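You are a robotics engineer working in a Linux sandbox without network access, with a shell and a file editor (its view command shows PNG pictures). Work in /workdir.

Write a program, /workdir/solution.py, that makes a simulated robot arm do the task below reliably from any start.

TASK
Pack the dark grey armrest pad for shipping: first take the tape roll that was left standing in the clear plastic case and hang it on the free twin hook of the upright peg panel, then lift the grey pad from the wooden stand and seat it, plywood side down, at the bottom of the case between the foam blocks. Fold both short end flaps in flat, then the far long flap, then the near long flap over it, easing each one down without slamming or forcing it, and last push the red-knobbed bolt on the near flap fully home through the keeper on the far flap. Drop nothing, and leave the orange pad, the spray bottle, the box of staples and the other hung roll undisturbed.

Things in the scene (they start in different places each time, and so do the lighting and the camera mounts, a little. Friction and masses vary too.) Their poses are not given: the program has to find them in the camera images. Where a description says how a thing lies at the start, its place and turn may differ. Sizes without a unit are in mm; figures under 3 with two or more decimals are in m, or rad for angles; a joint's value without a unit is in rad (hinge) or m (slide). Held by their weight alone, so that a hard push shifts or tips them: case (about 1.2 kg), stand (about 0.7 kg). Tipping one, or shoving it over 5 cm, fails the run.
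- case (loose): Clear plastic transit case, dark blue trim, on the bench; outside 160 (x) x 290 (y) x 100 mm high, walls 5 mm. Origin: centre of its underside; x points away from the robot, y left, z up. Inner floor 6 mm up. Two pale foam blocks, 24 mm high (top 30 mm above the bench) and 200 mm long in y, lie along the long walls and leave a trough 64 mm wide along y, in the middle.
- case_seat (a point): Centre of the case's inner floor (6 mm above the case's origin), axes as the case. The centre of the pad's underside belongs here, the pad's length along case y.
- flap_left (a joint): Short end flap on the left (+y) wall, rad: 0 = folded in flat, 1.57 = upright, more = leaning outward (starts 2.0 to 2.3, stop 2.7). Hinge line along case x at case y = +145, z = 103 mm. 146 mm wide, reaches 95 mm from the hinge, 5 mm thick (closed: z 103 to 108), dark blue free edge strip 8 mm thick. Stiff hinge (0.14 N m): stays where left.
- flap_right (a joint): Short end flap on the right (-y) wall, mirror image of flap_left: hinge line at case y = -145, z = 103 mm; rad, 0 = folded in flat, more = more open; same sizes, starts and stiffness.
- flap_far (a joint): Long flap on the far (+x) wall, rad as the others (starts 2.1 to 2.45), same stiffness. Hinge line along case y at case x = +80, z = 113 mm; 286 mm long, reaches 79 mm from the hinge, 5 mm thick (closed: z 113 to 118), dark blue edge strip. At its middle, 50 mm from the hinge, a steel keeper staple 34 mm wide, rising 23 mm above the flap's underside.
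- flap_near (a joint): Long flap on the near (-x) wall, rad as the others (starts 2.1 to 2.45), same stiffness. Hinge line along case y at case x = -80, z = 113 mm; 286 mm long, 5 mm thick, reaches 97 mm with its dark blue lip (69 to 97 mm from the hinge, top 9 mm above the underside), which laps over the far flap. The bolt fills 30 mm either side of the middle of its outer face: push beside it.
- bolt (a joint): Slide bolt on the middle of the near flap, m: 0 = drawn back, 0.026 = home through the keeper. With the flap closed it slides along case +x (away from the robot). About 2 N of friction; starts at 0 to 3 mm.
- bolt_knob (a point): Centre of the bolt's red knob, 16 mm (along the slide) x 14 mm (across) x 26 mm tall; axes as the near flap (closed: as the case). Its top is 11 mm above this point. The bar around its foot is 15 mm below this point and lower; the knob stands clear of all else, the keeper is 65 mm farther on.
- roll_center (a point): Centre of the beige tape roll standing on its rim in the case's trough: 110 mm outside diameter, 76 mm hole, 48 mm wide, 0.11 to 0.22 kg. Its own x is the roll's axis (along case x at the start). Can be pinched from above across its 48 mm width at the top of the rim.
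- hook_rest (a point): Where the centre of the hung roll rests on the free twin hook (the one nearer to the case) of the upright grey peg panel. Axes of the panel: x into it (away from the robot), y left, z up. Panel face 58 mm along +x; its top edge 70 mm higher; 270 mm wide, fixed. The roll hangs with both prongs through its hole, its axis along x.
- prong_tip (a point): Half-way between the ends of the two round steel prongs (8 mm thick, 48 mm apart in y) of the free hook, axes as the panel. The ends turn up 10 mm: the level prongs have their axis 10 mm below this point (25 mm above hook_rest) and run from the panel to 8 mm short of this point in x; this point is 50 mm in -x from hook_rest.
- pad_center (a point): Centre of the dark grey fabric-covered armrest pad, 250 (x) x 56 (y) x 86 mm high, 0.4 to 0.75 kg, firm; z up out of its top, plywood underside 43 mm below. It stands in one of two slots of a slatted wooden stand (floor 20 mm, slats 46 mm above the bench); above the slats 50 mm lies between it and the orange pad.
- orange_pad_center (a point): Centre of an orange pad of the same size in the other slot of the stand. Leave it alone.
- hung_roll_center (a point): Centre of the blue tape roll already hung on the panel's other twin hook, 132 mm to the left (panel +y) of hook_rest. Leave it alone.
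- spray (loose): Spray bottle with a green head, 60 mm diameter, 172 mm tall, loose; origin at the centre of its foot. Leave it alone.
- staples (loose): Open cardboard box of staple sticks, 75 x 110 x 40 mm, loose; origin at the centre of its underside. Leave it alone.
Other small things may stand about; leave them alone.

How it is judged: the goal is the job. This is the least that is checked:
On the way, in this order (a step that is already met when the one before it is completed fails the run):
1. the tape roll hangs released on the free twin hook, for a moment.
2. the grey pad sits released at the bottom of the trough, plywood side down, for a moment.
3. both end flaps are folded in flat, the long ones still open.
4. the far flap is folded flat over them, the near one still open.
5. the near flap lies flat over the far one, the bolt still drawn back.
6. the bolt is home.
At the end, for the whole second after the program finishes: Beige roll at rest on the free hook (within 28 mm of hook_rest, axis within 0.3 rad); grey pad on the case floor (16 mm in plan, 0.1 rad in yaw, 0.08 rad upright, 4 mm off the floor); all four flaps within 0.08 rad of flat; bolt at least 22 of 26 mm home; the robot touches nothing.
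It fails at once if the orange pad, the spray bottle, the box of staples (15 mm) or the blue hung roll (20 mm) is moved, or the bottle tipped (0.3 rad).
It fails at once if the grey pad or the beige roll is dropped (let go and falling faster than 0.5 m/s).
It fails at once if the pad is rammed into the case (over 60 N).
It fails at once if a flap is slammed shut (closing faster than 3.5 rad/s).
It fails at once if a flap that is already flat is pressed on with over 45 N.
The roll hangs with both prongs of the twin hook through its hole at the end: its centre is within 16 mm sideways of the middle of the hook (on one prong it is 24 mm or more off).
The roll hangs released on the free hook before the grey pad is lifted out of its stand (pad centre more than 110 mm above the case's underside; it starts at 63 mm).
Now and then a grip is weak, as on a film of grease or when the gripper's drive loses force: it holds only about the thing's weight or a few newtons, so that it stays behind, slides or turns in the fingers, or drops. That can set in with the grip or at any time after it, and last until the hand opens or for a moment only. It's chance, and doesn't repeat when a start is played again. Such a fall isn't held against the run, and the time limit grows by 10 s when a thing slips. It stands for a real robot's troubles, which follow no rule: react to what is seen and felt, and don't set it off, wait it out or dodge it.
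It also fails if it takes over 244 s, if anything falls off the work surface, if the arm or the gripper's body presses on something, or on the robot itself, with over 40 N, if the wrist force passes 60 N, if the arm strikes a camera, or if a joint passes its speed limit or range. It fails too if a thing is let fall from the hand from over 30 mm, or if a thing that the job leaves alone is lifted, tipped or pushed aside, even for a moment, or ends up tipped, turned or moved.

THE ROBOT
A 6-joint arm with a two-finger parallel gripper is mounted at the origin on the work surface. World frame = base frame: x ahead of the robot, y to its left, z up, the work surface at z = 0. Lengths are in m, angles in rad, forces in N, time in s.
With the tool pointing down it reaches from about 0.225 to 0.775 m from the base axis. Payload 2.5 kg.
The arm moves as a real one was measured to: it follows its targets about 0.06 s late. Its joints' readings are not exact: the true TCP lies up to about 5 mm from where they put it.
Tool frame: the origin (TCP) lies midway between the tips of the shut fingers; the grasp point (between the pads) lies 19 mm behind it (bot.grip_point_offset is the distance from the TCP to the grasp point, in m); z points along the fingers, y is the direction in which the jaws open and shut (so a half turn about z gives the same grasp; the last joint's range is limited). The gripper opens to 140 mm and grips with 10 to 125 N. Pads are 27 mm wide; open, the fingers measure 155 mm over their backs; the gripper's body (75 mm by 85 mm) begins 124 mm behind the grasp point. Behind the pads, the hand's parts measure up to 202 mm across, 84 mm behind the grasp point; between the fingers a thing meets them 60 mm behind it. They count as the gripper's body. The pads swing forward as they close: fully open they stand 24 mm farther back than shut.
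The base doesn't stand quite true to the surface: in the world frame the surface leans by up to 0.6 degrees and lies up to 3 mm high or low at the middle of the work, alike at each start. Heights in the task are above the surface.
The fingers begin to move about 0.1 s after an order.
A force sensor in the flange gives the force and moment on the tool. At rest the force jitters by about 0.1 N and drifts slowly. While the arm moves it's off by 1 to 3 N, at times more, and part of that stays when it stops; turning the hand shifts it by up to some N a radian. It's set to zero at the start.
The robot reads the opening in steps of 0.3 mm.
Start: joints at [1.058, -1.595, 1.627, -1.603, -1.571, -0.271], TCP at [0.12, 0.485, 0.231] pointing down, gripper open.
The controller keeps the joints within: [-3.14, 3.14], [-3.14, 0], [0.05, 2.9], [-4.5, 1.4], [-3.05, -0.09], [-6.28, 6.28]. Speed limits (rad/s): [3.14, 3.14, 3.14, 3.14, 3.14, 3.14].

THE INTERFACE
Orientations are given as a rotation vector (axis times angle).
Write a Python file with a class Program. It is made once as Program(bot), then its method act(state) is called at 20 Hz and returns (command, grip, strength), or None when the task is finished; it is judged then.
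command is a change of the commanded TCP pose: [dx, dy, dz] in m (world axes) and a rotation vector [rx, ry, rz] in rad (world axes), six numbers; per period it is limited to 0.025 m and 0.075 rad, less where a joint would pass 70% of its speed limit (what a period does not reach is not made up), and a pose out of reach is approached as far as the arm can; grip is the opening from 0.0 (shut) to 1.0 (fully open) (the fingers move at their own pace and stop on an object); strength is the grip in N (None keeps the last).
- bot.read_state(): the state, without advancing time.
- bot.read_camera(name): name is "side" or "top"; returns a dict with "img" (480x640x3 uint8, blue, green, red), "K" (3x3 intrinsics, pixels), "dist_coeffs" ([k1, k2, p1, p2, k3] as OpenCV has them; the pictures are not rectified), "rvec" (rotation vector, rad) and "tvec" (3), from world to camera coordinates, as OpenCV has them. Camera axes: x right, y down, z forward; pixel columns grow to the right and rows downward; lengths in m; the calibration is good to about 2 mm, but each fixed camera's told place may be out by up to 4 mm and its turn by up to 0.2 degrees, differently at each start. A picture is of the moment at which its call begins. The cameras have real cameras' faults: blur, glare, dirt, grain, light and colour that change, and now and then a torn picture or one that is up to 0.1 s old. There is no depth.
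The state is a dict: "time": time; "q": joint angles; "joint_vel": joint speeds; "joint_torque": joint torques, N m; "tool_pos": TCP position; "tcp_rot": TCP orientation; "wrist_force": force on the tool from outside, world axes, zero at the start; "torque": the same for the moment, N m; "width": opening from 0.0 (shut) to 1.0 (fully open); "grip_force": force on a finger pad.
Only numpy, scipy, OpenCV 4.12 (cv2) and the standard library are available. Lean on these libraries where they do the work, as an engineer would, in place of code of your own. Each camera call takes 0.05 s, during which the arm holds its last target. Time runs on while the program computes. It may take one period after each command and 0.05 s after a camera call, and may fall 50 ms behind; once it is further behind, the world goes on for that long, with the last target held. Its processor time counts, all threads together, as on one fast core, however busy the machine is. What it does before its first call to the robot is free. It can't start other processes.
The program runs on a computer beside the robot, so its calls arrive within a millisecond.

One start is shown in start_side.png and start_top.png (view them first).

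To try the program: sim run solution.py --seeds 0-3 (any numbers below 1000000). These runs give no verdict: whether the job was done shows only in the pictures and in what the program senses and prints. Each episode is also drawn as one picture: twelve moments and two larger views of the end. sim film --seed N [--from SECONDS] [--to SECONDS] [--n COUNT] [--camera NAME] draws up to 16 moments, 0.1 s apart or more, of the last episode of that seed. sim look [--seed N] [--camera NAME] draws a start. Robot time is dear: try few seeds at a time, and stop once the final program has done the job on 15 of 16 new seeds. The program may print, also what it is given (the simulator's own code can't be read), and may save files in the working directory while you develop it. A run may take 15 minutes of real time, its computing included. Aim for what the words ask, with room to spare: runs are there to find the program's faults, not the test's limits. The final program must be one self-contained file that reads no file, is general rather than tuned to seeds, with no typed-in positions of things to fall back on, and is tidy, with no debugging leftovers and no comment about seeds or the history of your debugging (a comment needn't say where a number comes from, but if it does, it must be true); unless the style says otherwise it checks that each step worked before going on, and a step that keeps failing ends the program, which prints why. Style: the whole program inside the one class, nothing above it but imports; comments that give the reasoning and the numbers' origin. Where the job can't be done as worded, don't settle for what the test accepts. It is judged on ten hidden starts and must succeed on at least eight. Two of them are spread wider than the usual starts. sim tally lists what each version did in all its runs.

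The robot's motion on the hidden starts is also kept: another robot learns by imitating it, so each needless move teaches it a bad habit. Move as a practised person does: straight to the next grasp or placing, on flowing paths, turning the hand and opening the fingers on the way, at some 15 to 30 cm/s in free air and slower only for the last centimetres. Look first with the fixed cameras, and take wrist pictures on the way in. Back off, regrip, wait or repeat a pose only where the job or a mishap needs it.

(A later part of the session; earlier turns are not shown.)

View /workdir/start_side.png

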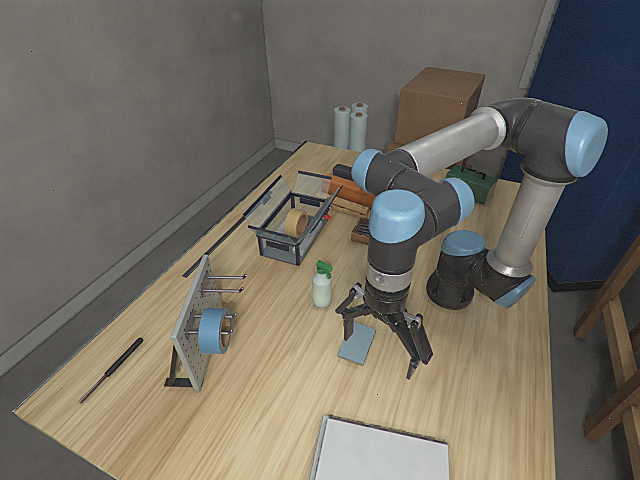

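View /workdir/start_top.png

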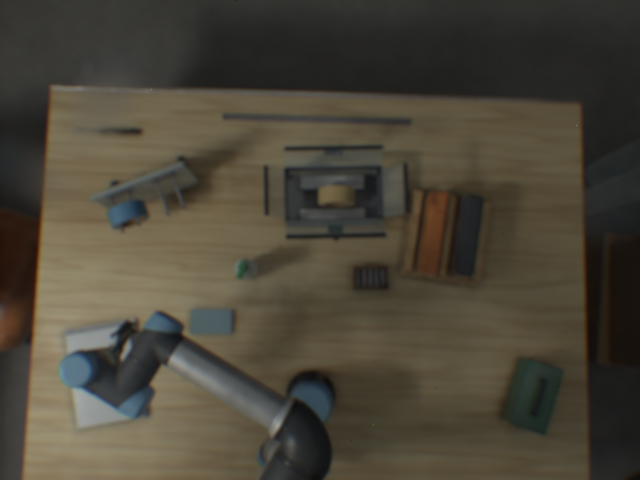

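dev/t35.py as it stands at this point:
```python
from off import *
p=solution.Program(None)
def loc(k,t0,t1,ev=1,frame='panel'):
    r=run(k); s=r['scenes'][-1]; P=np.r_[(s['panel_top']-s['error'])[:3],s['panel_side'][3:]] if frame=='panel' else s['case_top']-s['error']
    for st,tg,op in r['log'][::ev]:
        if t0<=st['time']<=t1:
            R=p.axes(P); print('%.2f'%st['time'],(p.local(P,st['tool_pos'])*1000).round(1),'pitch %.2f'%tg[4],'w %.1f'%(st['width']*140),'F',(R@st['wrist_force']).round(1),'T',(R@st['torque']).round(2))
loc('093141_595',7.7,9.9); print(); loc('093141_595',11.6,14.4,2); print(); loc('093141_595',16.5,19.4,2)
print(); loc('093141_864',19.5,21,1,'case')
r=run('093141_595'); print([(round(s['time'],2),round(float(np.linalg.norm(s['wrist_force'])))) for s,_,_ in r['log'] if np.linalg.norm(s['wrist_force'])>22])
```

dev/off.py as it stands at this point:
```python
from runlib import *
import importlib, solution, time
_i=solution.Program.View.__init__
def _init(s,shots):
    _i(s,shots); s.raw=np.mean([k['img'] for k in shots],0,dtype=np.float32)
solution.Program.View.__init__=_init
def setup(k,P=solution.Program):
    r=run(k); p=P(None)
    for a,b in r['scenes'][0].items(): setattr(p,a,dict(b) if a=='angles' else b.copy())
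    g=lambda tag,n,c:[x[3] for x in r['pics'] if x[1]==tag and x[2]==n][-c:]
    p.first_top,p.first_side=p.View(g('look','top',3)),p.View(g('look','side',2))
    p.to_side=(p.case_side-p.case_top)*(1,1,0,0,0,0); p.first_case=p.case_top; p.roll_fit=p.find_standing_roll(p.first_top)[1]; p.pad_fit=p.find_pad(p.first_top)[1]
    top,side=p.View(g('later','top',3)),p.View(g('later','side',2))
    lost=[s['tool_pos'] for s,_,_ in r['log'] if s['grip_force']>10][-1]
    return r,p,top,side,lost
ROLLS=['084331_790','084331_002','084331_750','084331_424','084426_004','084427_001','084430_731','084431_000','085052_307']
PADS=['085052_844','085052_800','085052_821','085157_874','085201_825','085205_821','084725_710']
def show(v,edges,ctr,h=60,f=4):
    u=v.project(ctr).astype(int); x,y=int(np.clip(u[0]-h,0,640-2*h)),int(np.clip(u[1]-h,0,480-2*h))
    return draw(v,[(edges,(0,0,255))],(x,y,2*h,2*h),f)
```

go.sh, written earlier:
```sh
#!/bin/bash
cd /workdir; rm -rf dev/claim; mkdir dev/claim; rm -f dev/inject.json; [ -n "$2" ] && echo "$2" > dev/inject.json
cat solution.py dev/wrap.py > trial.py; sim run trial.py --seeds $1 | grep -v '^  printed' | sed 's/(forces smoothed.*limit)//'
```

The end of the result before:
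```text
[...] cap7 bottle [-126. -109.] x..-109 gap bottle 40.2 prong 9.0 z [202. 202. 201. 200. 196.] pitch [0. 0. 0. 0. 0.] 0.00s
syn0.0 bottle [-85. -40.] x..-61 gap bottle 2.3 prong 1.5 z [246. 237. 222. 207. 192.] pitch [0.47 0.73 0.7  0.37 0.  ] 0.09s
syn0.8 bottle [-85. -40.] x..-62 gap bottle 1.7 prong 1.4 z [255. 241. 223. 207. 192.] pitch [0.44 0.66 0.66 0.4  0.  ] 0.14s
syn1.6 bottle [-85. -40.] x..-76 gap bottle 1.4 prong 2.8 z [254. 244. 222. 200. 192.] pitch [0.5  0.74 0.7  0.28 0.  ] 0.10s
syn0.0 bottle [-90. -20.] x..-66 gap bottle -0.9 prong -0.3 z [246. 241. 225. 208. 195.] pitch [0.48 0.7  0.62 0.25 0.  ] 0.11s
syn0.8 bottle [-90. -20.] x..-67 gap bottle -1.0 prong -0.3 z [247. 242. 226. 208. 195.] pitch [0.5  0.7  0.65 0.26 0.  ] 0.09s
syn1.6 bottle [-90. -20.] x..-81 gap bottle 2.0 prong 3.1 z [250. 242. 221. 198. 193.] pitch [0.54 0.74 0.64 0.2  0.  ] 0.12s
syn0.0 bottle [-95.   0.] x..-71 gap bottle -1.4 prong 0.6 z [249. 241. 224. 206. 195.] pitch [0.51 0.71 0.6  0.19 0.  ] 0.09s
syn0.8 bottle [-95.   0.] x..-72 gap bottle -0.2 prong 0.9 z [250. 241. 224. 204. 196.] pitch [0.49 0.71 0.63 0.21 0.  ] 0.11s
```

```bash
cd /workdir && awk 'length>120{print FILENAME": "FNR": "length}' solution.py; dev/go.sh 18,21 | tee /tmp/o.txt; cd dev; k=$(grep -A3 '^seed 21: ran' /tmp/o.txt | grep -o '09[0-9]*_[0-9]*' | head -1); sed -i '/^loc(/,$d' t35.py; echo "loc('$k',7.7,11.4,2)" >> t35.py; python3 t35.py
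```

```text
seed 18: ran (42.17 s, 0.17 s of it while the program computed)
  peaks : {'wrist_N': 16.07, 'joint_speed': 0.37}
    0.0 093808_394 case (0.622 -0.038 -0.10) panel (0.494 0.287 0.32) pad (0.558 -0.439 1.58) ang ['1.98', '2.02', '2.32', '2.14']
    0.0 tipped [[243.8 215.9 199.8 194.6 194.6]
     [494.6 544.  401.8 152.5   0. ]]
    4.9 pinch shift 0.0
    4.9 cap [-2.5  2.3] -> [-1.1  4.9]
    7.5 carry [ -0.   -2.7 -31. ] seen [ 0.1 -1.9  0.2  0. ]
    10.3 release roll [ -3.1   5.2 203.3] [-1.9  4.4  3.6]
    10.5 hangs 19 at 14 4
    15.9 pinch shift -3.6
    15.9 cap [-1.8  5. ] -> [-1.5  7.1]
    19.5 carry [0.  0.2 4. ] seen [ 1.8 -0.9 -0.1  5.7]
    21.6 release pad [-0.2 -0.2 43.3] [-7.1  1.6 17.1]
    25.9 flap right [  0.2 -89.2 108.1] shove 3.8
    29.9 flap left [  0.3  89.2 108.3] shove 4.0
    34.0 flap far [ 34.   58.  118.6] shove 8.8
    37.9 flap near [ -5.4  58.1 122.2] shove 10.2
    40.8 bolt from -52.4 to -25.9 force 3.0 max 11.6
    Packed.
seed 21: ran (42.28 s, 0.28 s of it while the program computed)
  peaks : {'wrist_N': 18.45, 'joint_speed': 0.36}
    0.0 093808_889 case (0.624 -0.109 -0.10) panel (0.439 0.297 0.30) pad (0.376 -0.459 1.16) ang ['2.05', '2.14', '2.16', '2.10']
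    0.0 tipped [[254.6 236.4 218.9 206.1 193.4]
     [451.8 553.9 551.7 285.    0. ]]
    5.0 pinch shift 0.0
    5.0 cap [2.1 4.9] -> [1.8 8.1]
    7.9 carry [  0.   -3.1 -31. ] seen [ 2.3 -0.1  0.5  0. ]
    11.0 release roll [ -5.2   3.3 200.6] [-4.4  0.  11.9]
    11.2 hangs 23 at 12 -4
    16.6 pinch shift -4.0
    16.6 cap [2.2 8.1] -> [2.5 8.9]
    20.1 carry [0. 0. 4.] seen [  2.8   1.6  -0.5 -34.5]
    21.8 release pad [-0.   0.  50.3] [-12.7   4.7  30. ]
    26.2 flap right [  0.3 -89.2 108.6] shove 4.4
    30.4 flap left [  0.3  89.2 108.7] shove 4.0
    34.2 flap far [ 34.   58.  119.2] shove 5.0
    38.0 flap near [ -5.5  58.  122.7] shove 11.2
    40.9 bolt from -52.3 to -26.1 force 3.0 max 12.9
    Packed.
seed 18 drawn, picture: /workdir/pics/film_76_18.png
seed 21 drawn, picture: /workdir/pics/film_76_21.png
2 run
7.78 [-80.4   3.  287.5] pitch 0.45 w 46.9 F [ 0.7  1.4 -2.2] T [ 0.03 -1.31 -0.03]
7.88 [-78.7   3.1 282.5] pitch 0.46 w 46.9 F [ 0.1  1.1 -2.8] T [-0.03 -1.26 -0.02]
8.03 [-77.7   3.1 281.9] pitch 0.48 w 46.9 F [-2.3  0.1 -1. ] T [-0.01 -0.93 -0.04]
8.13 [-73.9   3.2 278.8] pitch 0.50 w 46.9 F [-1.8  1.9 -1.6] T [-0.04 -1.19 -0.07]
8.23 [-68.8   3.2 274.6] pitch 0.52 w 46.9 F [-0.1 -0.1 -2.3] T [ 0.   -1.27 -0.01]
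8.33 [-63.5   3.2 270.6] pitch 0.54 w 46.9 F [-1.   0.1 -2.6] T [-0.02 -1.32 -0.04]
8.43 [-58.    3.2 266.5] pitch 0.55 w 46.9 F [-0.7 -0.1 -2.2] T [-0.02 -1.36 -0.02]
8.53 [-51.9   3.2 262. ] pitch 0.55 w 46.9 F [-1.   1.  -0.6] T [-0.04 -1.4  -0.02]
8.63 [-45.5   3.1 257.4] pitch 0.55 w 46.9 F [-1.   0.5 -2.9] T [-0.01 -1.42 -0.03]
8.73 [-39.1   3.1 252.7] pitch 0.54 w 46.9 F [-1.8  1.2 -3.3] T [-0.02 -1.45 -0.06]
8.83 [-32.9   3.1 248.1] pitch 0.52 w 46.9 F [-0.8 -0.3 -3. ] T [-0.01 -1.51 -0.03]
8.93 [-28.3   3.1 244.8] pitch 0.48 w 46.9 F [ 0.1  0.3 -2. ] T [-0.02 -1.46 -0.03]
9.03 [-25.8   3.1 243.3] pitch 0.45 w 46.9 F [-1.   1.1 -2.1] T [-0.03 -1.26 -0.03]
9.13 [-23.7   3.2 242.1] pitch 0.41 w 46.9 F [-0.7  1.1 -1.8] T [-0.03 -1.16 -0.04]
9.23 [-21.6   3.2 240.9] pitch 0.38 w 46.9 F [ 0.3  1.8 -2. ] T [-0.02 -1.06 -0.01]
9.33 [-19.5   3.2 239.6] pitch 0.35 w 46.9 F [-0.6  0.5 -1.4] T [-0.   -1.   -0.02]
9.43 [-17.4   3.2 238.3] pitch 0.31 w 46.9 F [-0.5  0.8 -1.7] T [-0.04 -0.91 -0.02]
9.53 [-15.4   3.2 237. ] pitch 0.28 w 46.9 F [ 0.2  0.7 -1.7] T [-0.03 -0.85 -0.04]
9.63 [-13.7   3.2 235.6] pitch 0.24 w 46.9 F [ 0.1  0.2 -2. ] T [-0.01 -0.74 -0.02]
9.73 [-12.4   3.2 234.2] pitch 0.21 w 46.9 F [-0.1  2.  -1.5] T [-0.03 -0.65 -0.04]
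9.83 [-11.3   3.2 232.7] pitch 0.17 w 46.9 F [ 0.3  0.3 -2.4] T [ 0.   -0.56 -0.02]
9.93 [-10.3   3.2 231.1] pitch 0.13 w 46.9 F [ 1.  -0.2 -2.8] T [-0.02 -0.46 -0.01]
10.03 [ -9.3   3.2 229.6] pitch 0.10 w 46.9 F [ 0.5  1.3 -1.5] T [-0.07 -0.36 -0.01]
10.13 [ -8.3   3.2 228.1] pitch 0.06 w 46.9 F [-0.7 -0.3 -1. ] T [-0.03 -0.28 -0.02]
10.23 [ -7.3   3.2 226.6] pitch 0.03 w 46.9 F [ 0.5  1.  -1.3] T [-0.02 -0.18 -0.02]
10.33 [ -6.2   3.2 224.9] pitch 0.00 w 46.9 F [ 0.5  0.5 -1.1] T [ 0.   -0.08  0.01]
10.43 [ -5.5   3.2 220.4] pitch 0.00 w 46.9 F [ 0.3  0.7 -0.9] T [-0.    0.07  0.02]
10.53 [ -5.6   3.2 213.8] pitch 0.00 w 46.9 F [ 0.8 -0.  -1.7] T [-0.03  0.03  0.02]
10.63 [ -5.4   3.2 208.7] pitch 0.00 w 46.9 F [ 0.9  0.8 -1.1] T [-0.05  0.02  0.01]
10.73 [ -5.4   3.1 205.5] pitch 0.00 w 46.9 F [ 0.9  1.1 -0.8] T [-0.05  0.05  0.01]
10.83 [ -5.4   3.2 203.5] pitch 0.00 w 46.9 F [-0.4  0.7 -0.9] T [-0.06  0.   -0.04]
10.93 [ -5.4   3.2 201.5] pitch 0.00 w 46.9 F [ 0.1  1.6 -0.9] T [-0.04  0.02 -0.02]
11.03 [ -5.2   3.3 200.6] pitch 0.00 w 46.9 F [-4.2  1.2 11.4] T [0.1  1.27 0.07]
11.13 [ -5.2   3.4 200.8] pitch 0.00 w 46.9 F [-1.1  1.6  2.4] T [0.22 0.23 0.04]
11.23 [ -5.3   3.3 200.7] pitch 0.00 w 67.1 F [-0.2  1.1  0.2] T [-0.05  0.02 -0.02]
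11.38 [ -5.4   3.2 201.9] pitch 0.00 w 68.0 F [ 0.   0.6 -0.8] T [-0.03  0.03  0.  ]
```

```bash
cd /workdir/dev && cat > t37.py <<'E'
from off import *
r=run('093808_889'); table(r,16.2,17.3,2); print(min(s['grip_force'] for s,_,_ in r['log'] if 16.7<s['time']<21.7)); table(r,21.2,22.2)
for f in sorted(glob.glob('/workdir/data/run_*')):
    r=pickle.load(open(f,'rb'))
    if 'scenes' not in r: continue
    p=solution.Program(None); s=r['scenes'][0]; S=[x for x in r['pics'] if x[2]=='side']
    first=p.View([x[3] for x in S[:2]]); rel=[t for t,a in r['notes'] if a[0]=='release roll' and np.linalg.norm(a[1][:2])<30]
    rest=p.within(s['panel_side'],0,0,.17); out=[]
    for x in [x for x in S if rel and 0<x[0]-rel[0]<.4][:1]+S[-1:]:
        v=p.View([x[3]]); X,Y=np.mgrid[-0.024:0.025:0.002, -0.008:0.009:0.002].reshape(2,-1); e=p.place(rest,p.outline(v,rest,p.roll_shape)+np.c_[X,Y,0*X][:,None])
        a,b=v.step(e),first.step(e)
        t=np.linspace(.3,2.4,8); pts=p.place(rest,np.array([(x,.055*np.cos(u),.055*np.sin(u)) for x in(-.012,0,.012) for u in t]))
        ch=np.median(np.linalg.norm(v.at(v.colour,pts)-first.at(first.colour,pts),axis=-1)); bl=np.median(v.at(v.blue,pts)-first.at(first.blue,pts))
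        out.append('%3.0f ch %.2f bl %5.2f abs %5.2f'%((a-b).max(),ch,bl,np.median(v.at(v.blue,pts))))
    print(f[-14:-4],'HUNG' if rel else 'no  ',' | '.join(out))
E
python3 t37.py
```

```text
16.28 [ 373.6 -467.    56.8] [-0.  0.  0.] w 72.1/61 gf 0 [-0.   1.   0.8] [-0.05  0.02  0.03]
16.38 [ 373.5 -467.3   57. ] [-0.7 -1.5 -0.2] w 65.2/54 gf 1 [-0.9 -1.1  2.1] [-0.83  0.43 -0.  ]
16.48 [ 372.8 -469.    57.1] [-0.9 -1.7 -0.3] w 58.1/47 gf 0 [-0.9  1.   0.3] [ 0.04 -0.03 -0.02]
16.58 [ 372.3 -470.6   57.2] [-0.3 -0.1 -0.4] w 55.3/0 gf 31 [-0.5  4.5  7.9] [ 1.37 -0.26 -0.05]
16.73 [ 372.2 -470.6   57.3] [-0.3 -0.1  4. ] w 55.3/0 gf 30 [ 0.6  1.1 -1.1] [ 0.05 -0.62 -0.09]
16.83 [ 371.6 -469.9   60.3] [ 0.4 -0.8 14.4] w 55.3/0 gf 31 [-1.4  1.7 -8.8] [-0.04  0.01  0.01]
16.93 [ 371.6 -469.9   72.9] [ 0.4 -0.8 24.2] w 55.3/0 gf 31 [-1.1 -0.1 -8.7] [-0.06 -0.04 -0.01]
17.03 [ 371.6 -470.    94.6] [ 0.3 -0.7 30.3] w 55.3/0 gf 31 [-0.8  0.1 -3.4] [-0.41  0.28  0.03]
17.13 [ 371.8 -470.3  122.3] [ 0.2 -0.5 30.6] w 54.8/0 gf 45 [ 0.6  1.1 -6.3] [-0.15 -0.14 -0.02]
17.23 [ 371.8 -470.4  150.4] [ 0.1 -0.3 30.4] w 54.8/0 gf 45 [-0.5  1.3 -4.7] [-0.07 -0.05 -0.02]
30.141896903514862
21.23 [ 623.5 -111.7   69.3] [ 0.5 -0.2 -2.4] w 55.1/0 gf 45 [ 1.9  1.1 -6.2] [-0.11  0.02  0.03]
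21.28 [ 623.5 -111.7   67.9] [ 0.5 -0.2 -2.4] w 55.1/0 gf 45 [ 1.   1.1 -6.2] [-0.1  0.  -0. ]
21.33 [ 623.5 -111.6   66.4] [ 0.5 -0.2 -2.5] w 55.1/0 gf 45 [ 0.7  0.1 -6.5] [-0.08 -0.01  0.01]
21.38 [ 623.5 -111.6   64.8] [ 0.5 -0.2 -2.9] w 55.1/0 gf 45 [ 0.3  0.6 -6.6] [-0.07 -0.02  0.01]
21.43 [ 623.5 -111.7   63.3] [ 0.5 -0.2 -3.3] w 55.1/0 gf 45 [-0.2  0.8 -6.1] [-0.08 -0.02 -0.02]
21.48 [ 623.5 -111.7   61.5] [ 0.4 -0.2 -3.5] w 55.1/0 gf 45 [ 0.5  0.8 -6.9] [-0.1  -0.02 -0.03]
21.53 [ 623.5 -111.7   59.5] [ 0.5 -0.2 -3.5] w 55.1/0 gf 45 [-0.2  0.5 -6.6] [-0.09 -0.   -0.01]
21.58 [ 623.5 -111.7   57.5] [ 0.5 -0.2 -3.5] w 55.1/0 gf 45 [ 0.2 -0.1 -6.1] [-0.11  0.02  0.01]
21.63 [ 623.5 -111.7   55.5] [ 0.5 -0.2 -3.5] w 55.1/0 gf 45 [ 0.1  0.6 -5.9] [-0.11  0.01 -0.01]
21.68 [ 623.5 -111.6   53.5] [ 0.5 -0.2 -3.1] w 55.1/0 gf 45 [ 0.1  0.7 -6.3] [-0.1   0.01 -0.  ]
21.73 [ 623.5 -111.6   51.5] [ 0.5 -0.2 -2.1] w 54.8/0 gf 45 [-0.2  1.3 -5.6] [-0.1  -0.   -0.02]
21.78 [ 623.7 -111.7   50.5] [0. 0. 0.] w 55.1/0 gf 48 [-8.7  4.2 23.7] [1.04 3.04 0.03]
21.83 [ 624.  -111.8   50.6] [-0.2  0.1 -0. ] w 55.1/76 gf 47 [-6.1  2.5 12.8] [0.5  1.88 0.02]
21.88 [ 623.8 -111.8   50.7] [-0.1  0.  -0.2] w 55.1/76 gf 45 [-0.2 -0.1 -0.1] [-0.13 -0.15  0.03]
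21.93 [ 623.9 -111.8   50.7] [-0.1  0.  -0.2] w 55.1/76 gf 45 [0.3 0.1 1. ] [-0.11 -0.16  0.03]
21.98 [ 623.7 -111.7   50.6] [-0. -0. -0.] w 64.9/76 gf 0 [ 0.4  0.4 -0.1] [-0.03  0.04 -0.  ]
22.03 [ 623.7 -111.7   50.6] [-0.  -0.   1.1] w 75.1/76 gf 0 [0.4 0.6 0.3] [-0.04  0.03  0.01]
22.08 [ 623.7 -111.7   50.7] [ 0.1 -0.   4.4] w 75.9/76 gf 0 [ 0.4  0.4 -0.7] [-0.02  0.03  0.02]
22.13 [ 623.6 -111.7   51.7] [ 0.2 -0.1  8.9] w 75.9/76 gf 0 [-0.2 -0.3 -0.8] [-0.03  0.03  0.  ]
22.18 [ 623.4 -111.6   54.6] [ 0.3 -0.1 13.9] w 75.9/76 gf 0 [-0.7 -0.6 -1.1] [-0.02  0.03  0.01]
084331_002 no     2 ch 0.10 bl  0.07 abs -0.01
084331_424 no     3 ch 0.12 bl  0.10 abs  0.13
084331_750 no     1 ch 0.12 bl  0.08 abs -0.04
084331_790 no     1 ch 0.06 bl  0.04 abs -0.05
084426_004 no     3 ch 0.08 bl  0.08 abs  0.27
084427_001 no     3 ch 0.08 bl  0.03 abs -0.02
084430_731 no     0 ch 0.09 bl  0.04 abs -0.05
084431_000 HUNG   1 ch 0.07 bl  0.04 abs  0.08
084725_140 HUNG  33 ch 0.39 bl  0.03 abs -0.10
084725_710 HUNG  28 ch 0.24 bl -0.07 abs -0.21
084725_757 HUNG  21 ch 0.30 bl -0.12 abs -0.06
084725_821 HUNG  21 ch 0.39 bl  0.05 abs -0.11
085052_307 no     2 ch 0.12 bl  0.06 abs  0.13
085052_800 HUNG  34 ch 0.56 bl -0.06 abs -0.09
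085052_821 HUNG  47 ch 0.62 bl -0.08 abs -0.07
085052_844 HUNG  24 ch 0.28 bl -0.14 abs -0.05
085157_874 HUNG  36 ch 0.66 bl -0.08 abs -0.07
085201_825 HUNG  27 ch 0.28 bl -0.01 abs -0.11
085202_090 HUNG  49 ch 0.63 bl -0.06 abs -0.18
085205_821 HUNG  36 ch 0.45 bl -0.01 abs -0.11
091034_007 HUNG  30 ch 0.61 bl -0.24 abs -0.17 |  40 ch 0.59 bl -0.14 abs -0.10
091034_127 HUNG  25 ch 0.24 bl -0.01 abs -0.12 |  27 ch 0.20 bl  0.01 abs -0.11
091034_426 no     6 ch 0.15 bl  0.11 abs  0.08
091034_450 HUNG  33 ch 0.41 bl -0.01 abs -0.07 |  33 ch 0.20 bl -0.00 abs -0.10
091422_823 no     3 ch 0.05 bl  0.05 abs  0.20
091423_113 HUNG  25 ch 0.31 bl -0.03 abs -0.05 |  23 ch 0.28 bl -0.01 abs -0.04
091423_484 HUNG  37 ch 0.60 bl -0.14 abs -0.10 |  38 ch 0.50 bl -0.11 abs -0.06
091423_885 HUNG  36 ch 0.56 bl  0.01 abs -0.08 |  28 ch 0.44 bl  0.02 abs -0.07
091715_171 no     3 ch 0.06 bl  0.04 abs  0.07
091820_129 HUNG  37 ch 0.57 bl -0.16 abs -0.17 |  32 ch 0.41 bl -0.08 abs -0.10
091820_812 HUNG  42 ch 0.57 bl -0.06 abs -0.13 |  38 ch 0.44 bl  0.02 abs -0.06
092159_967 HUNG  25 ch 0.24 bl -0.02 abs -0.00 |  25 ch 0.21 bl  0.00 abs  0.02
092403_563 HUNG  23 ch 0.40 bl -0.07 abs -0.12 |  23 ch 0.37 bl -0.03 abs -0.08
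092403_652 HUNG  39 ch 0.68 bl -0.13 abs -0.21 |  37 ch 0.55 bl -0.03 abs -0.10
092404_320 HUNG  55 ch 0.85 bl -0.10 abs -0.05 |  53 ch 0.66 bl -0.09 abs -0.05
092404_378 HUNG  32 ch 0.74 bl -0.26 abs -0.16 |  33 ch 0.73 bl -0.22 abs -0.13
093141_595 HUNG  24 ch 0.51 bl -0.01 abs -0.17 |  23 ch 0.39 bl  0.02 abs -0.13
093141_789 HUNG  39 ch 0.37 bl  0.02 abs -0.19 |  37 ch 0.32 bl  0.08 abs -0.14
093141_864 HUNG  28 ch 0.52 bl -0.14 abs -0.14 |  29 ch 0.55 bl -0.11 abs -0.12
093808_394 HUNG  19 ch 0.25 bl -0.00 abs -0.04 |  22 ch 0.31 bl -0.11 abs -0.06
093808_889 HUNG  23 ch 0.51 bl  0.01 abs -0.15 |  21 ch 0.39 bl  0.05 abs -0.11
```

```bash
cd /workdir && wc -l solution.py && sed -n 1,400p solution.py
```

```bash
cd /workdir && sed -n 400,780p solution.py
```

```bash
cd /workdir && sed -n 780,1200p solution.py
```

```text
1111 solution.py
import cv2
import numpy as np
from scipy.spatial import ConvexHull
from scipy.spatial.transform import Rotation


class Program:
    """Hangs the tape roll, seats the grey pad in the case, folds the four flaps and pushes the bolt home.

    Things are found by fitting their outlines, of the sizes the task gives, to the two fixed cameras' pictures.
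    That is good to a few mm; touch does the rest: it centres each pinch and ends every placing and push.

    A pose is [x, y, z, yaw, pitch, roll]. The hand's pose is that of the TCP, with x along the jaws' travel and
    z up the fingers, so all angles are zero when it points down. The steps of the job are generators that yield
    one command per period. Lengths are in m.
    """

    PERIOD = 0.05
    STROKE = 0.140
    GRIP = 30.0             # N; four times the weight of the heaviest pad
    FAST = 0.28             # m/s in free air
    ACCEL = 0.9             # m/s^2; adds about a tenth to the load on the grip
    HOOK_HEIGHT = 0.170     # hook_rest above the bench, a measured size of the panel
    BENCH = (0.001, 0.007)  # the bench's height at y = 0 and its slope along y, measured by touch
    # The hand's pose on the thing. On the roll the fingertips end above the prongs on which it will hang;
    # on the pad they reach just past its centre, which keeps them above the slats and the foam.
    ROLL_HOLD = (0, 0, 0.031, 0, 0, 0)
    PAD_HOLD = (0, 0, -0.004, 0, 0, 0)
    # Outward direction, hinge line (offset, height), half length, reach, thickness at the free edge,
    # and the middle of the dark edge strip (from the hinge, above the underside).
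    FLAPS = {
        "left": ((0, 1), 0.145, 0.103, 0.073, 0.095, 0.008, (0.090, 0.004)),
        "right": ((0, -1), 0.145, 0.103, 0.073, 0.095, 0.008, (0.090, 0.004)),
        "far": ((1, 0), 0.080, 0.113, 0.143, 0.079, 0.005, (0.074, 0.004)),
        "near": ((-1, 0), 0.080, 0.113, 0.143, 0.097, 0.009, (0.083, 0.007)),
    }

    class Mishap(Exception):
        """A step went wrong in a way that a fresh look and another try may mend."""

    class Failure(Exception):
        """The job cannot go on."""

    class View:
        """One camera's picture, with measures of how well a model's edges lie on it.

        Edges are 3D points, two per straight piece; leading axes hold many trial poses at once. The measures
        level off with contrast, so a long faint edge outweighs a short glaring one.
        """

        def __init__(self, shots):
            cam = shots[0]
            img = sum(s["img"].astype(np.float32) for s in shots) / len(shots)
            if np.any(cam["dist_coeffs"]):
                img = cv2.undistort(img, cam["K"], cam["dist_coeffs"])
            rot = cv2.Rodrigues(cam["rvec"])[0]
            self.matrix = cam["K"] @ np.c_[rot, cam["tvec"]]
            self.eye = -rot.T @ cam["tvec"]
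            self.overhead = rot[2, 2] < -0.9
            if self.overhead:
                # This lens draws blue 0.4 % smaller and red 0.4 % larger than green, which shifts coloured edges.
                zooms = [cv2.getRotationMatrix2D((319.5, 239.5), 0, k) for k in (1.004, 1.0, 0.996)]
                img = cv2.merge([cv2.warpAffine(plane, zoom, (640, 480), borderMode=cv2.BORDER_REPLICATE)
                                 for plane, zoom in zip(cv2.split(img), zooms)])
            # Dividing by the bench's colour takes out the strength and the tint of the light.
            x, y = np.mgrid[0.25:0.75:20j, -0.5:0.5:40j].reshape(2, -1)
            wood = np.median(self.at(img, np.c_[x, y, 0 * x]), axis=0)
            img = cv2.GaussianBlur(cv2.transform(img, np.diag(1 / wood)), (0, 0), 0.7)
            self.light = cv2.transform(img, np.array([[0, 0.5, 0.5]]))
            self.colour = cv2.transform(img, np.array([[0.33, 0.33, 0.33], [1.3, 0, -1.3], [-0.7, 1.4, -0.7]]))
            # Log ratios hardly change in shadow. Beside the wood, all that is grey or blue is high in `blue`.
            b, g, r = cv2.split(cv2.log(img + 0.05))
            self.blue, self.red = b - r, r - g

        def project(self, pts):
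            h = pts @ self.matrix[:, :3].T + self.matrix[:, 3]
            return h[..., :2] / h[..., 2:]

        @staticmethod
        def sample(img, uv):
            # cv2.remap limits the sides of its map, so the points are laid out in rows.
            n = uv.size // 2
            rows = np.zeros((n // 1024 + 1, 1024, 2), np.float32)
            rows.reshape(-1, 2)[:n] = uv.reshape(-1, 2)
            out = cv2.remap(img, rows, None, cv2.INTER_LINEAR, borderMode=cv2.BORDER_REPLICATE)
            return out.reshape(rows.size // 2, -1)[:n].reshape(uv.shape[:-1] + img.shape[2:])

        def at(self, img, pts):
            return self.sample(img, self.project(pts))

        def across(self, img, edges, offsets):
            """The mean of img along each piece at the given pixel offsets beside it, and the pieces' lengths."""
            uv = self.project(edges).astype(np.float32)
            start, along = uv[..., ::2, :], uv[..., 1::2, :] - uv[..., ::2, :]
            length = np.hypot(along[..., 0], along[..., 1]) + 1e-6
            normal = along[..., ::-1] * np.float32([1, -1]) / length[..., None]
            pts = np.stack([start + t * along for t in (0.125, 0.375, 0.625, 0.875)])
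            return [self.sample(img, pts + k * normal).mean(axis=0) for k in offsets], length

        def step(self, edges):
            """Any change of colour across the edges."""
            (a, b), length = self.across(self.colour, edges, (-1.0, 1.0))
            return (length * np.sqrt(np.linalg.norm(a - b, axis=-1) + 0.02)).sum(-1)

        def dark(self, edges):
            """Thin lines darker than both sides: the case's trim."""
            (a, mid, b), length = self.across(self.light, edges, (-3.0, 0.0, 3.0))
            a, b = np.maximum(a - mid, 1e-4), np.maximum(b - mid, 1e-4)
            return (length * np.sqrt(2 * a * b / (a + b) + 0.02)).sum(-1)

        def ridge(self, edges):
            """Thin lines unlike both sides: the steel prongs, which may be bright or dark."""
            (a, mid, b), length = self.across(self.colour, edges, (-2.5, 0.0, 2.5))
            both = np.maximum(((a - mid) * (b - mid)).sum(-1), 0)
            return (length * np.sqrt(np.sqrt(both) + 0.02)).sum(-1)

        def bluer(self, edges):
            """An outline that is bluer inside than outside."""
            (out, inside), length = self.across(self.blue, edges, (1.5, -1.5))
            return (length * np.tanh((inside - out) / 0.4)).sum(-1)

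        def darker(self, edges):
            """An outline that is darker inside than outside."""
            (out, inside), length = self.across(self.light, edges, (1.0, -1.0))
            return (length * np.tanh((out - inside) / 0.4)).sum(-1)

    def __init__(self, bot):
        cv2.setNumThreads(1)
        self.bot = bot
        self.rng = np.random.default_rng(0)
        self.down = Rotation.from_matrix([[0, 1, 0], [1, 0, 0], [0, 0, -1]])
        # Points whose hull is the thing. The roll's axis is x. The pad's length is y, as it will lie in the case;
        # its top is rounded by about 16 mm and its corners by about 10.
        turn = np.arange(24) * np.pi / 12
        self.roll_shape = np.array([(x, 0.055 * np.cos(a), 0.055 * np.sin(a)) for x in (-0.024, 0.024) for a in turn])
        ball = np.mgrid[0:3, 0:3, 0:3].reshape(3, -1).T[1:]
        ball = ball / np.linalg.norm(ball, axis=1, keepdims=True)
        corner = np.r_[(0.012, 0.109, 0.027) + 0.016 * ball, (0.018, 0.115, -0.033) + (0.01, 0.01, 0) * ball]
        self.pad_shape = np.concatenate([corner * (i, j, 1) for i in (-1, 1) for j in (-1, 1)])
        # A grid over the bench for the coarse searches, and the part of it in front of the arm.
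        self.cell = 0.008
        x, y = np.mgrid[0.15:0.95:self.cell, -0.8:0.8:self.cell]
        self.plan = np.dstack([x, y, 0 * x])
        self.work_area = (np.hypot(x, y) < 0.88) & (x > 0.27) & (x < 0.8) & (abs(y) < 0.72)
        self.opening = self.STROKE
        self.holding = None                         # width of the thing in the hand
        self.roll_grip = (self.ROLL_HOLD, 0.048)
        self.mishaps = 0                            # in the present step
        self.felt = np.zeros(6)
        self.knob_met = []                          # where the finger has felt the bolt's knob
        self.job = self.run()

    def act(self, state):
        self.state = state
        try:
            return next(self.job, None)
        except self.Failure as why:
            print("Stopped:", why)
            return None

    # ------------------------------------------------------------------ geometry

    @staticmethod
    def place(pose, pts):
        """Points given in the frame of a pose (or of each of many), in the world."""
        pose, pts = np.asarray(pose, float), np.asarray(pts, float)
        rot = Rotation.from_euler("ZYX", pose[..., 3:6]).as_matrix()
        return pts @ rot.swapaxes(-1, -2) + (pose[:3] if pose.ndim == 1 else pose[:, None, :3])

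    @staticmethod
    def local(pose, pts):
        return Rotation.from_euler("ZYX", pose[3:6]).inv().apply(np.asarray(pts) - pose[:3])

    @staticmethod
    def axes(pose):
        return Rotation.from_euler("ZYX", pose[3:6]).as_matrix().T

    @staticmethod
    def chain(*poses):
        pos, rot = np.zeros(3), Rotation.identity()
        for pose in poses:
            pos, rot = pos + rot.apply(pose[:3]), rot * Rotation.from_euler("ZYX", pose[3:6])
        return np.r_[pos, rot.as_euler("ZYX")]

    @staticmethod
    def inverse(pose):
        back = Rotation.from_euler("ZYX", pose[3:6]).inv()
        return np.r_[-back.apply(pose[:3]), back.as_euler("ZYX")]

    @staticmethod
    def raised(pose, z):
        return np.r_[pose[:2], z, pose[3:6]]

    def within(self, pose, x, y, z):
        """The pose moved along its own axes."""
        return np.r_[self.place(pose, (x, y, z)), pose[3:6]]

    @staticmethod
    def lines(*spans):
        """Edges from spans (start, end, number of pieces)."""
        return np.concatenate([np.repeat(np.linspace(a, b, n + 1), 2, axis=0)[1:-1] for a, b, n in spans])

    def outline(self, view, pose, shape):
        """The edges of a convex shape that make its silhouette at about this pose, in pieces of up to 8 pixels."""
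        uv = view.project(self.place(pose, shape))
        hull = ConvexHull(uv).vertices
        return self.lines(*[(shape[i], shape[j], 1 + int(np.linalg.norm(uv[i] - uv[j]) / 8))
                            for i, j in zip(hull, np.roll(hull, -1))])

    def bench(self, p):
        return self.BENCH[0] + self.BENCH[1] * p[1]

    def flap_point(self, name, angle, u, w, side=0.0):
        """In the case's frame, the point u from a flap's hinge, w above its underside and `side` along the hinge."""
        (ox, oy), hinge, height = self.FLAPS[name][:3]
        out = hinge - u * np.cos(angle) + w * np.sin(angle)
        z = height + u * np.sin(angle) + w * np.cos(angle)
        return np.stack(np.broadcast_arrays(ox * out + abs(oy) * side, oy * out + abs(ox) * side, z), axis=-1)

    def strip(self, name, angles):
        half, (u, w) = self.FLAPS[name][3], self.FLAPS[name][6]
        return self.flap_point(name, np.asarray(angles)[..., None], u, w, self.lines((-half, half, 6)))

    def flap_cloud(self, name):
        """Points on a flap and on the wall below it."""
        half, reach = self.FLAPS[name][3:5]
        u, side = np.mgrid[0:reach:10j, -half:half:25j].reshape(2, -1)
        return self.place(self.case_top, np.r_[self.flap_point(name, self.angles[name], u, 0.004, side),
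                                               self.flap_point(name, -np.pi / 2, u, 0, side)])

    def surroundings(self):
        """Points on the tall things around the case: the panel, its prongs, the blue roll and the bottle."""
        h = self.HOOK_HEIGHT
        board = np.mgrid[0.058:0.071:2j, -0.069:0.201:25j, 0:h + 0.07:22j].reshape(3, -1).T
        prongs = self.lines(*[((-0.052, y, h + 0.032), (0.058, y, h + 0.025), 10) for y in (-0.026, 0.026, 0.108)])
        blue = np.concatenate([self.roll_shape * (k, 1, 1) + (0, 0.132, h) for k in (1, 0.3)])
        turn, z = np.mgrid[0:2 * np.pi:17j, 0:0.135:12j].reshape(2, -1)
        body = np.c_[self.bottle[:, :2].mean(axis=0) + 0.033 * np.c_[np.cos(turn), np.sin(turn)], z]
        return np.r_[self.place(self.panel_top, np.r_[board, prongs, blue]), self.bottle, body]

    def room(self, hand, opening, pts):
        """The least distance from the points to a hull around the hand: fingers, knuckles, body and wrist."""
        x, y, z = self.local(hand, pts).T
        shut, wide = np.array([(0.008, 0.016, 0.034, 0.064), (0.078, 0.086, 0.097, 0.101)])
        half_x = np.interp(z, (0, 0.06, 0.08, 0.125), shut + (wide - shut) * opening / self.STROKE)
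        half_y = np.interp(z, (0.055, 0.065, 0.135, 0.145, 0.24, 0.26), (0.0135, 0.02, 0.02, 0.04, 0.04, 0.06))
        return np.linalg.norm(np.maximum(np.c_[abs(x) - half_x, abs(y) - half_y, -z], 0), axis=1).min()

    def wrist_room(self, hand, pts):
        """The least distance from the points to the forearm's end, which comes low when the hand tilts outward.

        It is taken as a drum 120 mm thick lying across the arm's plane, 0.1 m behind the wrist; the wrist is 0.33 m
        above the TCP and 0.133 m to the left of that plane. Negative if the wrist is out of the arm's reach.
        """
        wrist = self.place(hand, (0, 0, 0.33))
        radius = np.hypot(*wrist[:2])
        if not 0.24 < radius < 0.76:
            return -1.0
        heading = np.arctan2(wrist[1], wrist[0]) - np.arcsin(0.133 / radius)
        left = np.array([-np.sin(heading), np.cos(heading), 0])
        forward = np.cross(left, self.axes(hand)[2])
        offsets = pts - (wrist - 0.1 * forward / np.linalg.norm(forward))
        return np.linalg.norm(offsets - np.outer(np.clip(offsets @ left, -0.16, 0.02), left), axis=1).min() - 0.06

    # ------------------------------------------------------------------ fitting

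    @staticmethod
    def sweep(score, start, *ranges):
        """The best of a grid about start; each range is (index, half width, step)."""
        steps = np.meshgrid(*[np.arange(-half, half + step / 2, step) for _, half, step in ranges])
        tries = np.tile(start, (steps[0].size, 1))
        for (index, _, _), values in zip(ranges, steps):
            tries[:, index] += values.ravel()
        return tries[np.argmax(score(tries))]

    def climb(self, score, start, spread, count=60, rounds=8):
        """Cross-entropy search. It scores a whole batch at a time and is not trapped by the pictures' grain."""
        best, spread = np.array(start, float), np.array(spread, float)
        for _ in range(rounds):
            tries = best + spread * self.rng.standard_normal((count, len(best)))
            elite = tries[np.argsort(-score(tries))[:count // 6]]
            spread = 0.7 * np.sqrt(((elite - best) ** 2).mean(axis=0)) + 0.15 * spread
            best = elite.mean(axis=0)
        return best

    def look(self, name, count=1):
        return self.View([self.bot.read_camera(name) for _ in range(count)])

    def plan_view(self, view, img, z):
        """The picture resampled on the bench grid, true to scale for things at height z."""
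        return view.at(cv2.blur(img, (3, 3)), self.plan + (0, 0, z))

    def match(self, plan, rects, yaw):
        """A plan view's response to a turned template of rectangles (x, y, length, width, weight)."""
        n = int(max(np.hypot(abs(r[0]) + r[2] / 2, abs(r[1]) + r[3] / 2) for r in rects) / self.cell) + 1
        x, y = np.mgrid[-n:n + 1, -n:n + 1] * self.cell
        u, v = x * np.cos(yaw) + y * np.sin(yaw), y * np.cos(yaw) - x * np.sin(yaw)
        kernel = 0
        for cx, cy, sx, sy, weight in rects:
            cover = np.clip(np.array([sx / 2 - abs(u - cx), sy / 2 - abs(v - cy)]) / self.cell + 0.5, 0, 1).prod(axis=0)
            kernel = kernel + weight * cover / cover.sum()
        return cv2.filter2D(plan, -1, kernel.astype(np.float32), borderType=cv2.BORDER_REPLICATE)

    def peak(self, maps, yaws, allowed):
        """The pose on the bench at which one of the maps, one per yaw, is highest."""
        maps = np.where(allowed, maps, -np.inf)
        k, i, j = np.unravel_index(maps.argmax(), maps.shape)
        spot = self.plan[i, j]
        return np.array([spot[0], spot[1], self.bench(spot), yaws[k], 0, 0])

    # ------------------------------------------------------------------ finding things

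    def case_score(self, view, poses):
        """The case is clear, so it is fitted by what each camera sees of its trim, foam, foot and long flaps' ends."""
        if view.overhead:
            trim = self.lines(((0.078, -0.14, 0.103), (0.078, 0.14, 0.103), 6),
                              *[((-0.07, y, 0.097), (0.07, y, 0.097), 3) for y in (-0.143, 0.143)])
            edges = self.lines(
                ((-0.032, -0.1, 0.03), (-0.032, 0.1, 0.03), 4),
                *[((a, y, 0.03), (b, y, 0.03), 1) for a, b in ((0.032, 0.07), (-0.032, -0.06)) for y in (-0.1, 0.1)],
                *[((i * 0.08, y, 0.113), (i * 0.125, y, 0.17), 1) for i in (-1, 1) for y in (-0.143, 0.143)])
        else:
            trim = self.lines(
                ((0.078, -0.14, 0.103), (0.078, 0.12, 0.103), 6), ((-0.07, -0.143, 0.097), (0.07, -0.143, 0.097), 3),
                *[((x, y, 0.005), (x, y, 0.09), 2) for x, y in ((0.077, -0.142), (0.077, 0.142), (-0.077, 0.142))])
            edges = self.lines(((-0.08, 0.145, 0), (0.08, 0.145, 0), 4), ((-0.08, -0.145, 0), (-0.08, 0.145, 0), 6))
        return view.dark(self.place(poses, trim)) + view.step(self.place(poses, edges))

    def flap_angle(self, name, low, *sights):
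        """The angle, from low up to the stop, that puts the edge strip on a dark line in each (view, case pose)."""
        angles = np.arange(low, 2.72, 0.015)
        return angles[np.argmax(sum(view.dark(self.place(case, self.strip(name, angles))) for view, case in sights))]

    def find_case(self, top, side):
        """The case's pose as each camera has it, and the flaps' angles."""
        # From above it is a bluish cross (the box and four flaps) with the beige roll in the middle.
        plan = np.clip(self.plan_view(top, top.blue, 0.1), -0.05, 0.5)
        cross = [(0, 0, 0.16, 0.29, 1.3), (0, 0, 0.048, 0.09, -0.4)]
        for i in (-1, 1):
            cross += [(0, i * 0.175, 0.146, 0.06, 0.2), (i * 0.11, 0, 0.05, 0.286, 0.2),
                      (i * 0.11, 0.175, 0.06, 0.06, -0.2), (i * 0.11, -0.175, 0.06, 0.06, -0.2)]
        clear_of_arm = self.work_area & (self.plan[..., 1] < 0.4)       # which starts on the left and is bluish too
        case = self.peak([self.match(plan, cross, 0)], [0], clear_of_arm)
        # Its yaw is the one at which a few lines of a comb lie right along the long dark strips.
        comb = self.lines(*[((x, -0.12, 0.14), (x, 0.12, 0.14), 4) for x in np.arange(-0.19, 0.19, 0.004)])
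        case = self.sweep(lambda p: (top.dark(self.place(p, comb).reshape(len(p), -1, 8, 3)) ** 4).sum(-1),
                          case, (3, 0.6, 0.015))
        case = self.peak([self.match(plan, cross, case[3])], [case[3]], clear_of_arm)
        strips = np.concatenate([self.strip(name, np.arange(1.95, 2.5, 0.05)) for name in self.FLAPS])

        def with_best_flaps(poses):
            flaps = top.dark(self.place(poses, strips.reshape(-1, 3)).reshape(len(poses), 4, -1, 12, 3))
            return self.case_score(top, poses) + flaps.max(-1).sum(-1)

        def with_flaps(view, q):
            # q holds a pose and four angles. The side camera sees the near flap too nearly edge-on to use it.
            names = list(self.FLAPS)[:4 if view.overhead else 3]
            edges = np.concatenate([self.strip(name, q[:, 6 + k]) for k, name in enumerate(names)], axis=1)
            return self.case_score(view, q) + view.dark(self.place(q, edges))

        case = self.sweep(with_best_flaps, case, (0, 0.03, 0.003))
        case = self.sweep(with_best_flaps, case, (1, 0.03, 0.003))
        case = self.sweep(lambda p: self.case_score(top, p), case, (0, 0.012, 0.003), (1, 0.012, 0.003))
        spread = [0.002, 0.002, 0, 0.006, 0, 0] + [0.02] * 4
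        above = np.r_[case, [self.flap_angle(name, 1.8, (top, case)) for name in self.FLAPS]]
        above = self.climb(lambda q: with_flaps(top, q), above, spread)
        beside = self.sweep(lambda q: with_flaps(side, q), above, (0, 0.018, 0.003), (1, 0.021, 0.003))
        beside = self.climb(lambda q: with_flaps(side, q), beside, spread)
        return above[:6], beside[:6], dict(zip(self.FLAPS, above[6:]))

    def panel_score(self, view, poses):
        """The panel's frame stands on the bench under hook_rest. The board is centred between its two hooks."""
        h = self.HOOK_HEIGHT
        front, back, right, left, top = 0.058, 0.071, -0.069, 0.201, h + 0.07
        spans = [((x, right, top), (x, left, top), 6) for x in (front, back)]
        spans += [((front, right, 0), (front, right, top), 3)]
        if not view.overhead:
            spans += [((x, left, 0), (x, left, top), 4) for x in (front, back)]
        blue = self.outline(view, poses.mean(axis=0), self.roll_shape + (0, 0.132, h))
        prongs = self.lines(*[((-0.042, y, h + 0.025), (0.05, y, h + 0.025), 3) for y in (-0.024, 0.024)])
        return view.step(self.place(poses, np.r_[self.lines(*spans), blue])) + 2 * view.ridge(self.place(poses, prongs))

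    def find_panel(self, top, side):
        """The panel's pose as each camera has it, starting from the one blue blob that both see at hook height."""
        # Here the side camera's fits lie a steady 5 mm further right than they do at the case (measured).
        h, views = self.HOOK_HEIGHT, ((top, 0), (side, self.to_side - (0, 0.005, 0, 0, 0, 0)))
        blob = [(0, 0, 0.056, 0.08, 1), (0, 0, 0.15, 0.2, -1)]
        blobs = [self.match(self.plan_view(view, view.blue - view.red, h), blob, 0.25) for view in (top, side)]
        # The blue roll is left of the free hook, and that is the one nearer the case: so both are left of the case.
        left_of_case = self.plan[..., 1] > self.case_top[1] + 0.26
        roll = self.peak([np.prod(np.maximum(blobs, 0), axis=0)], [0.25], self.work_area & left_of_case)

        def blue_rim(rolls):
            return sum(view.bluer(self.place(rolls + shift, self.outline(view, roll, self.roll_shape + (0, 0, h))))
                       for view, shift in views)

        def hooks(rolls):
            return np.c_[self.place(rolls, [(0, -0.132, 0)])[:, 0], rolls[:, 3:]]

        def whole(rolls):
```

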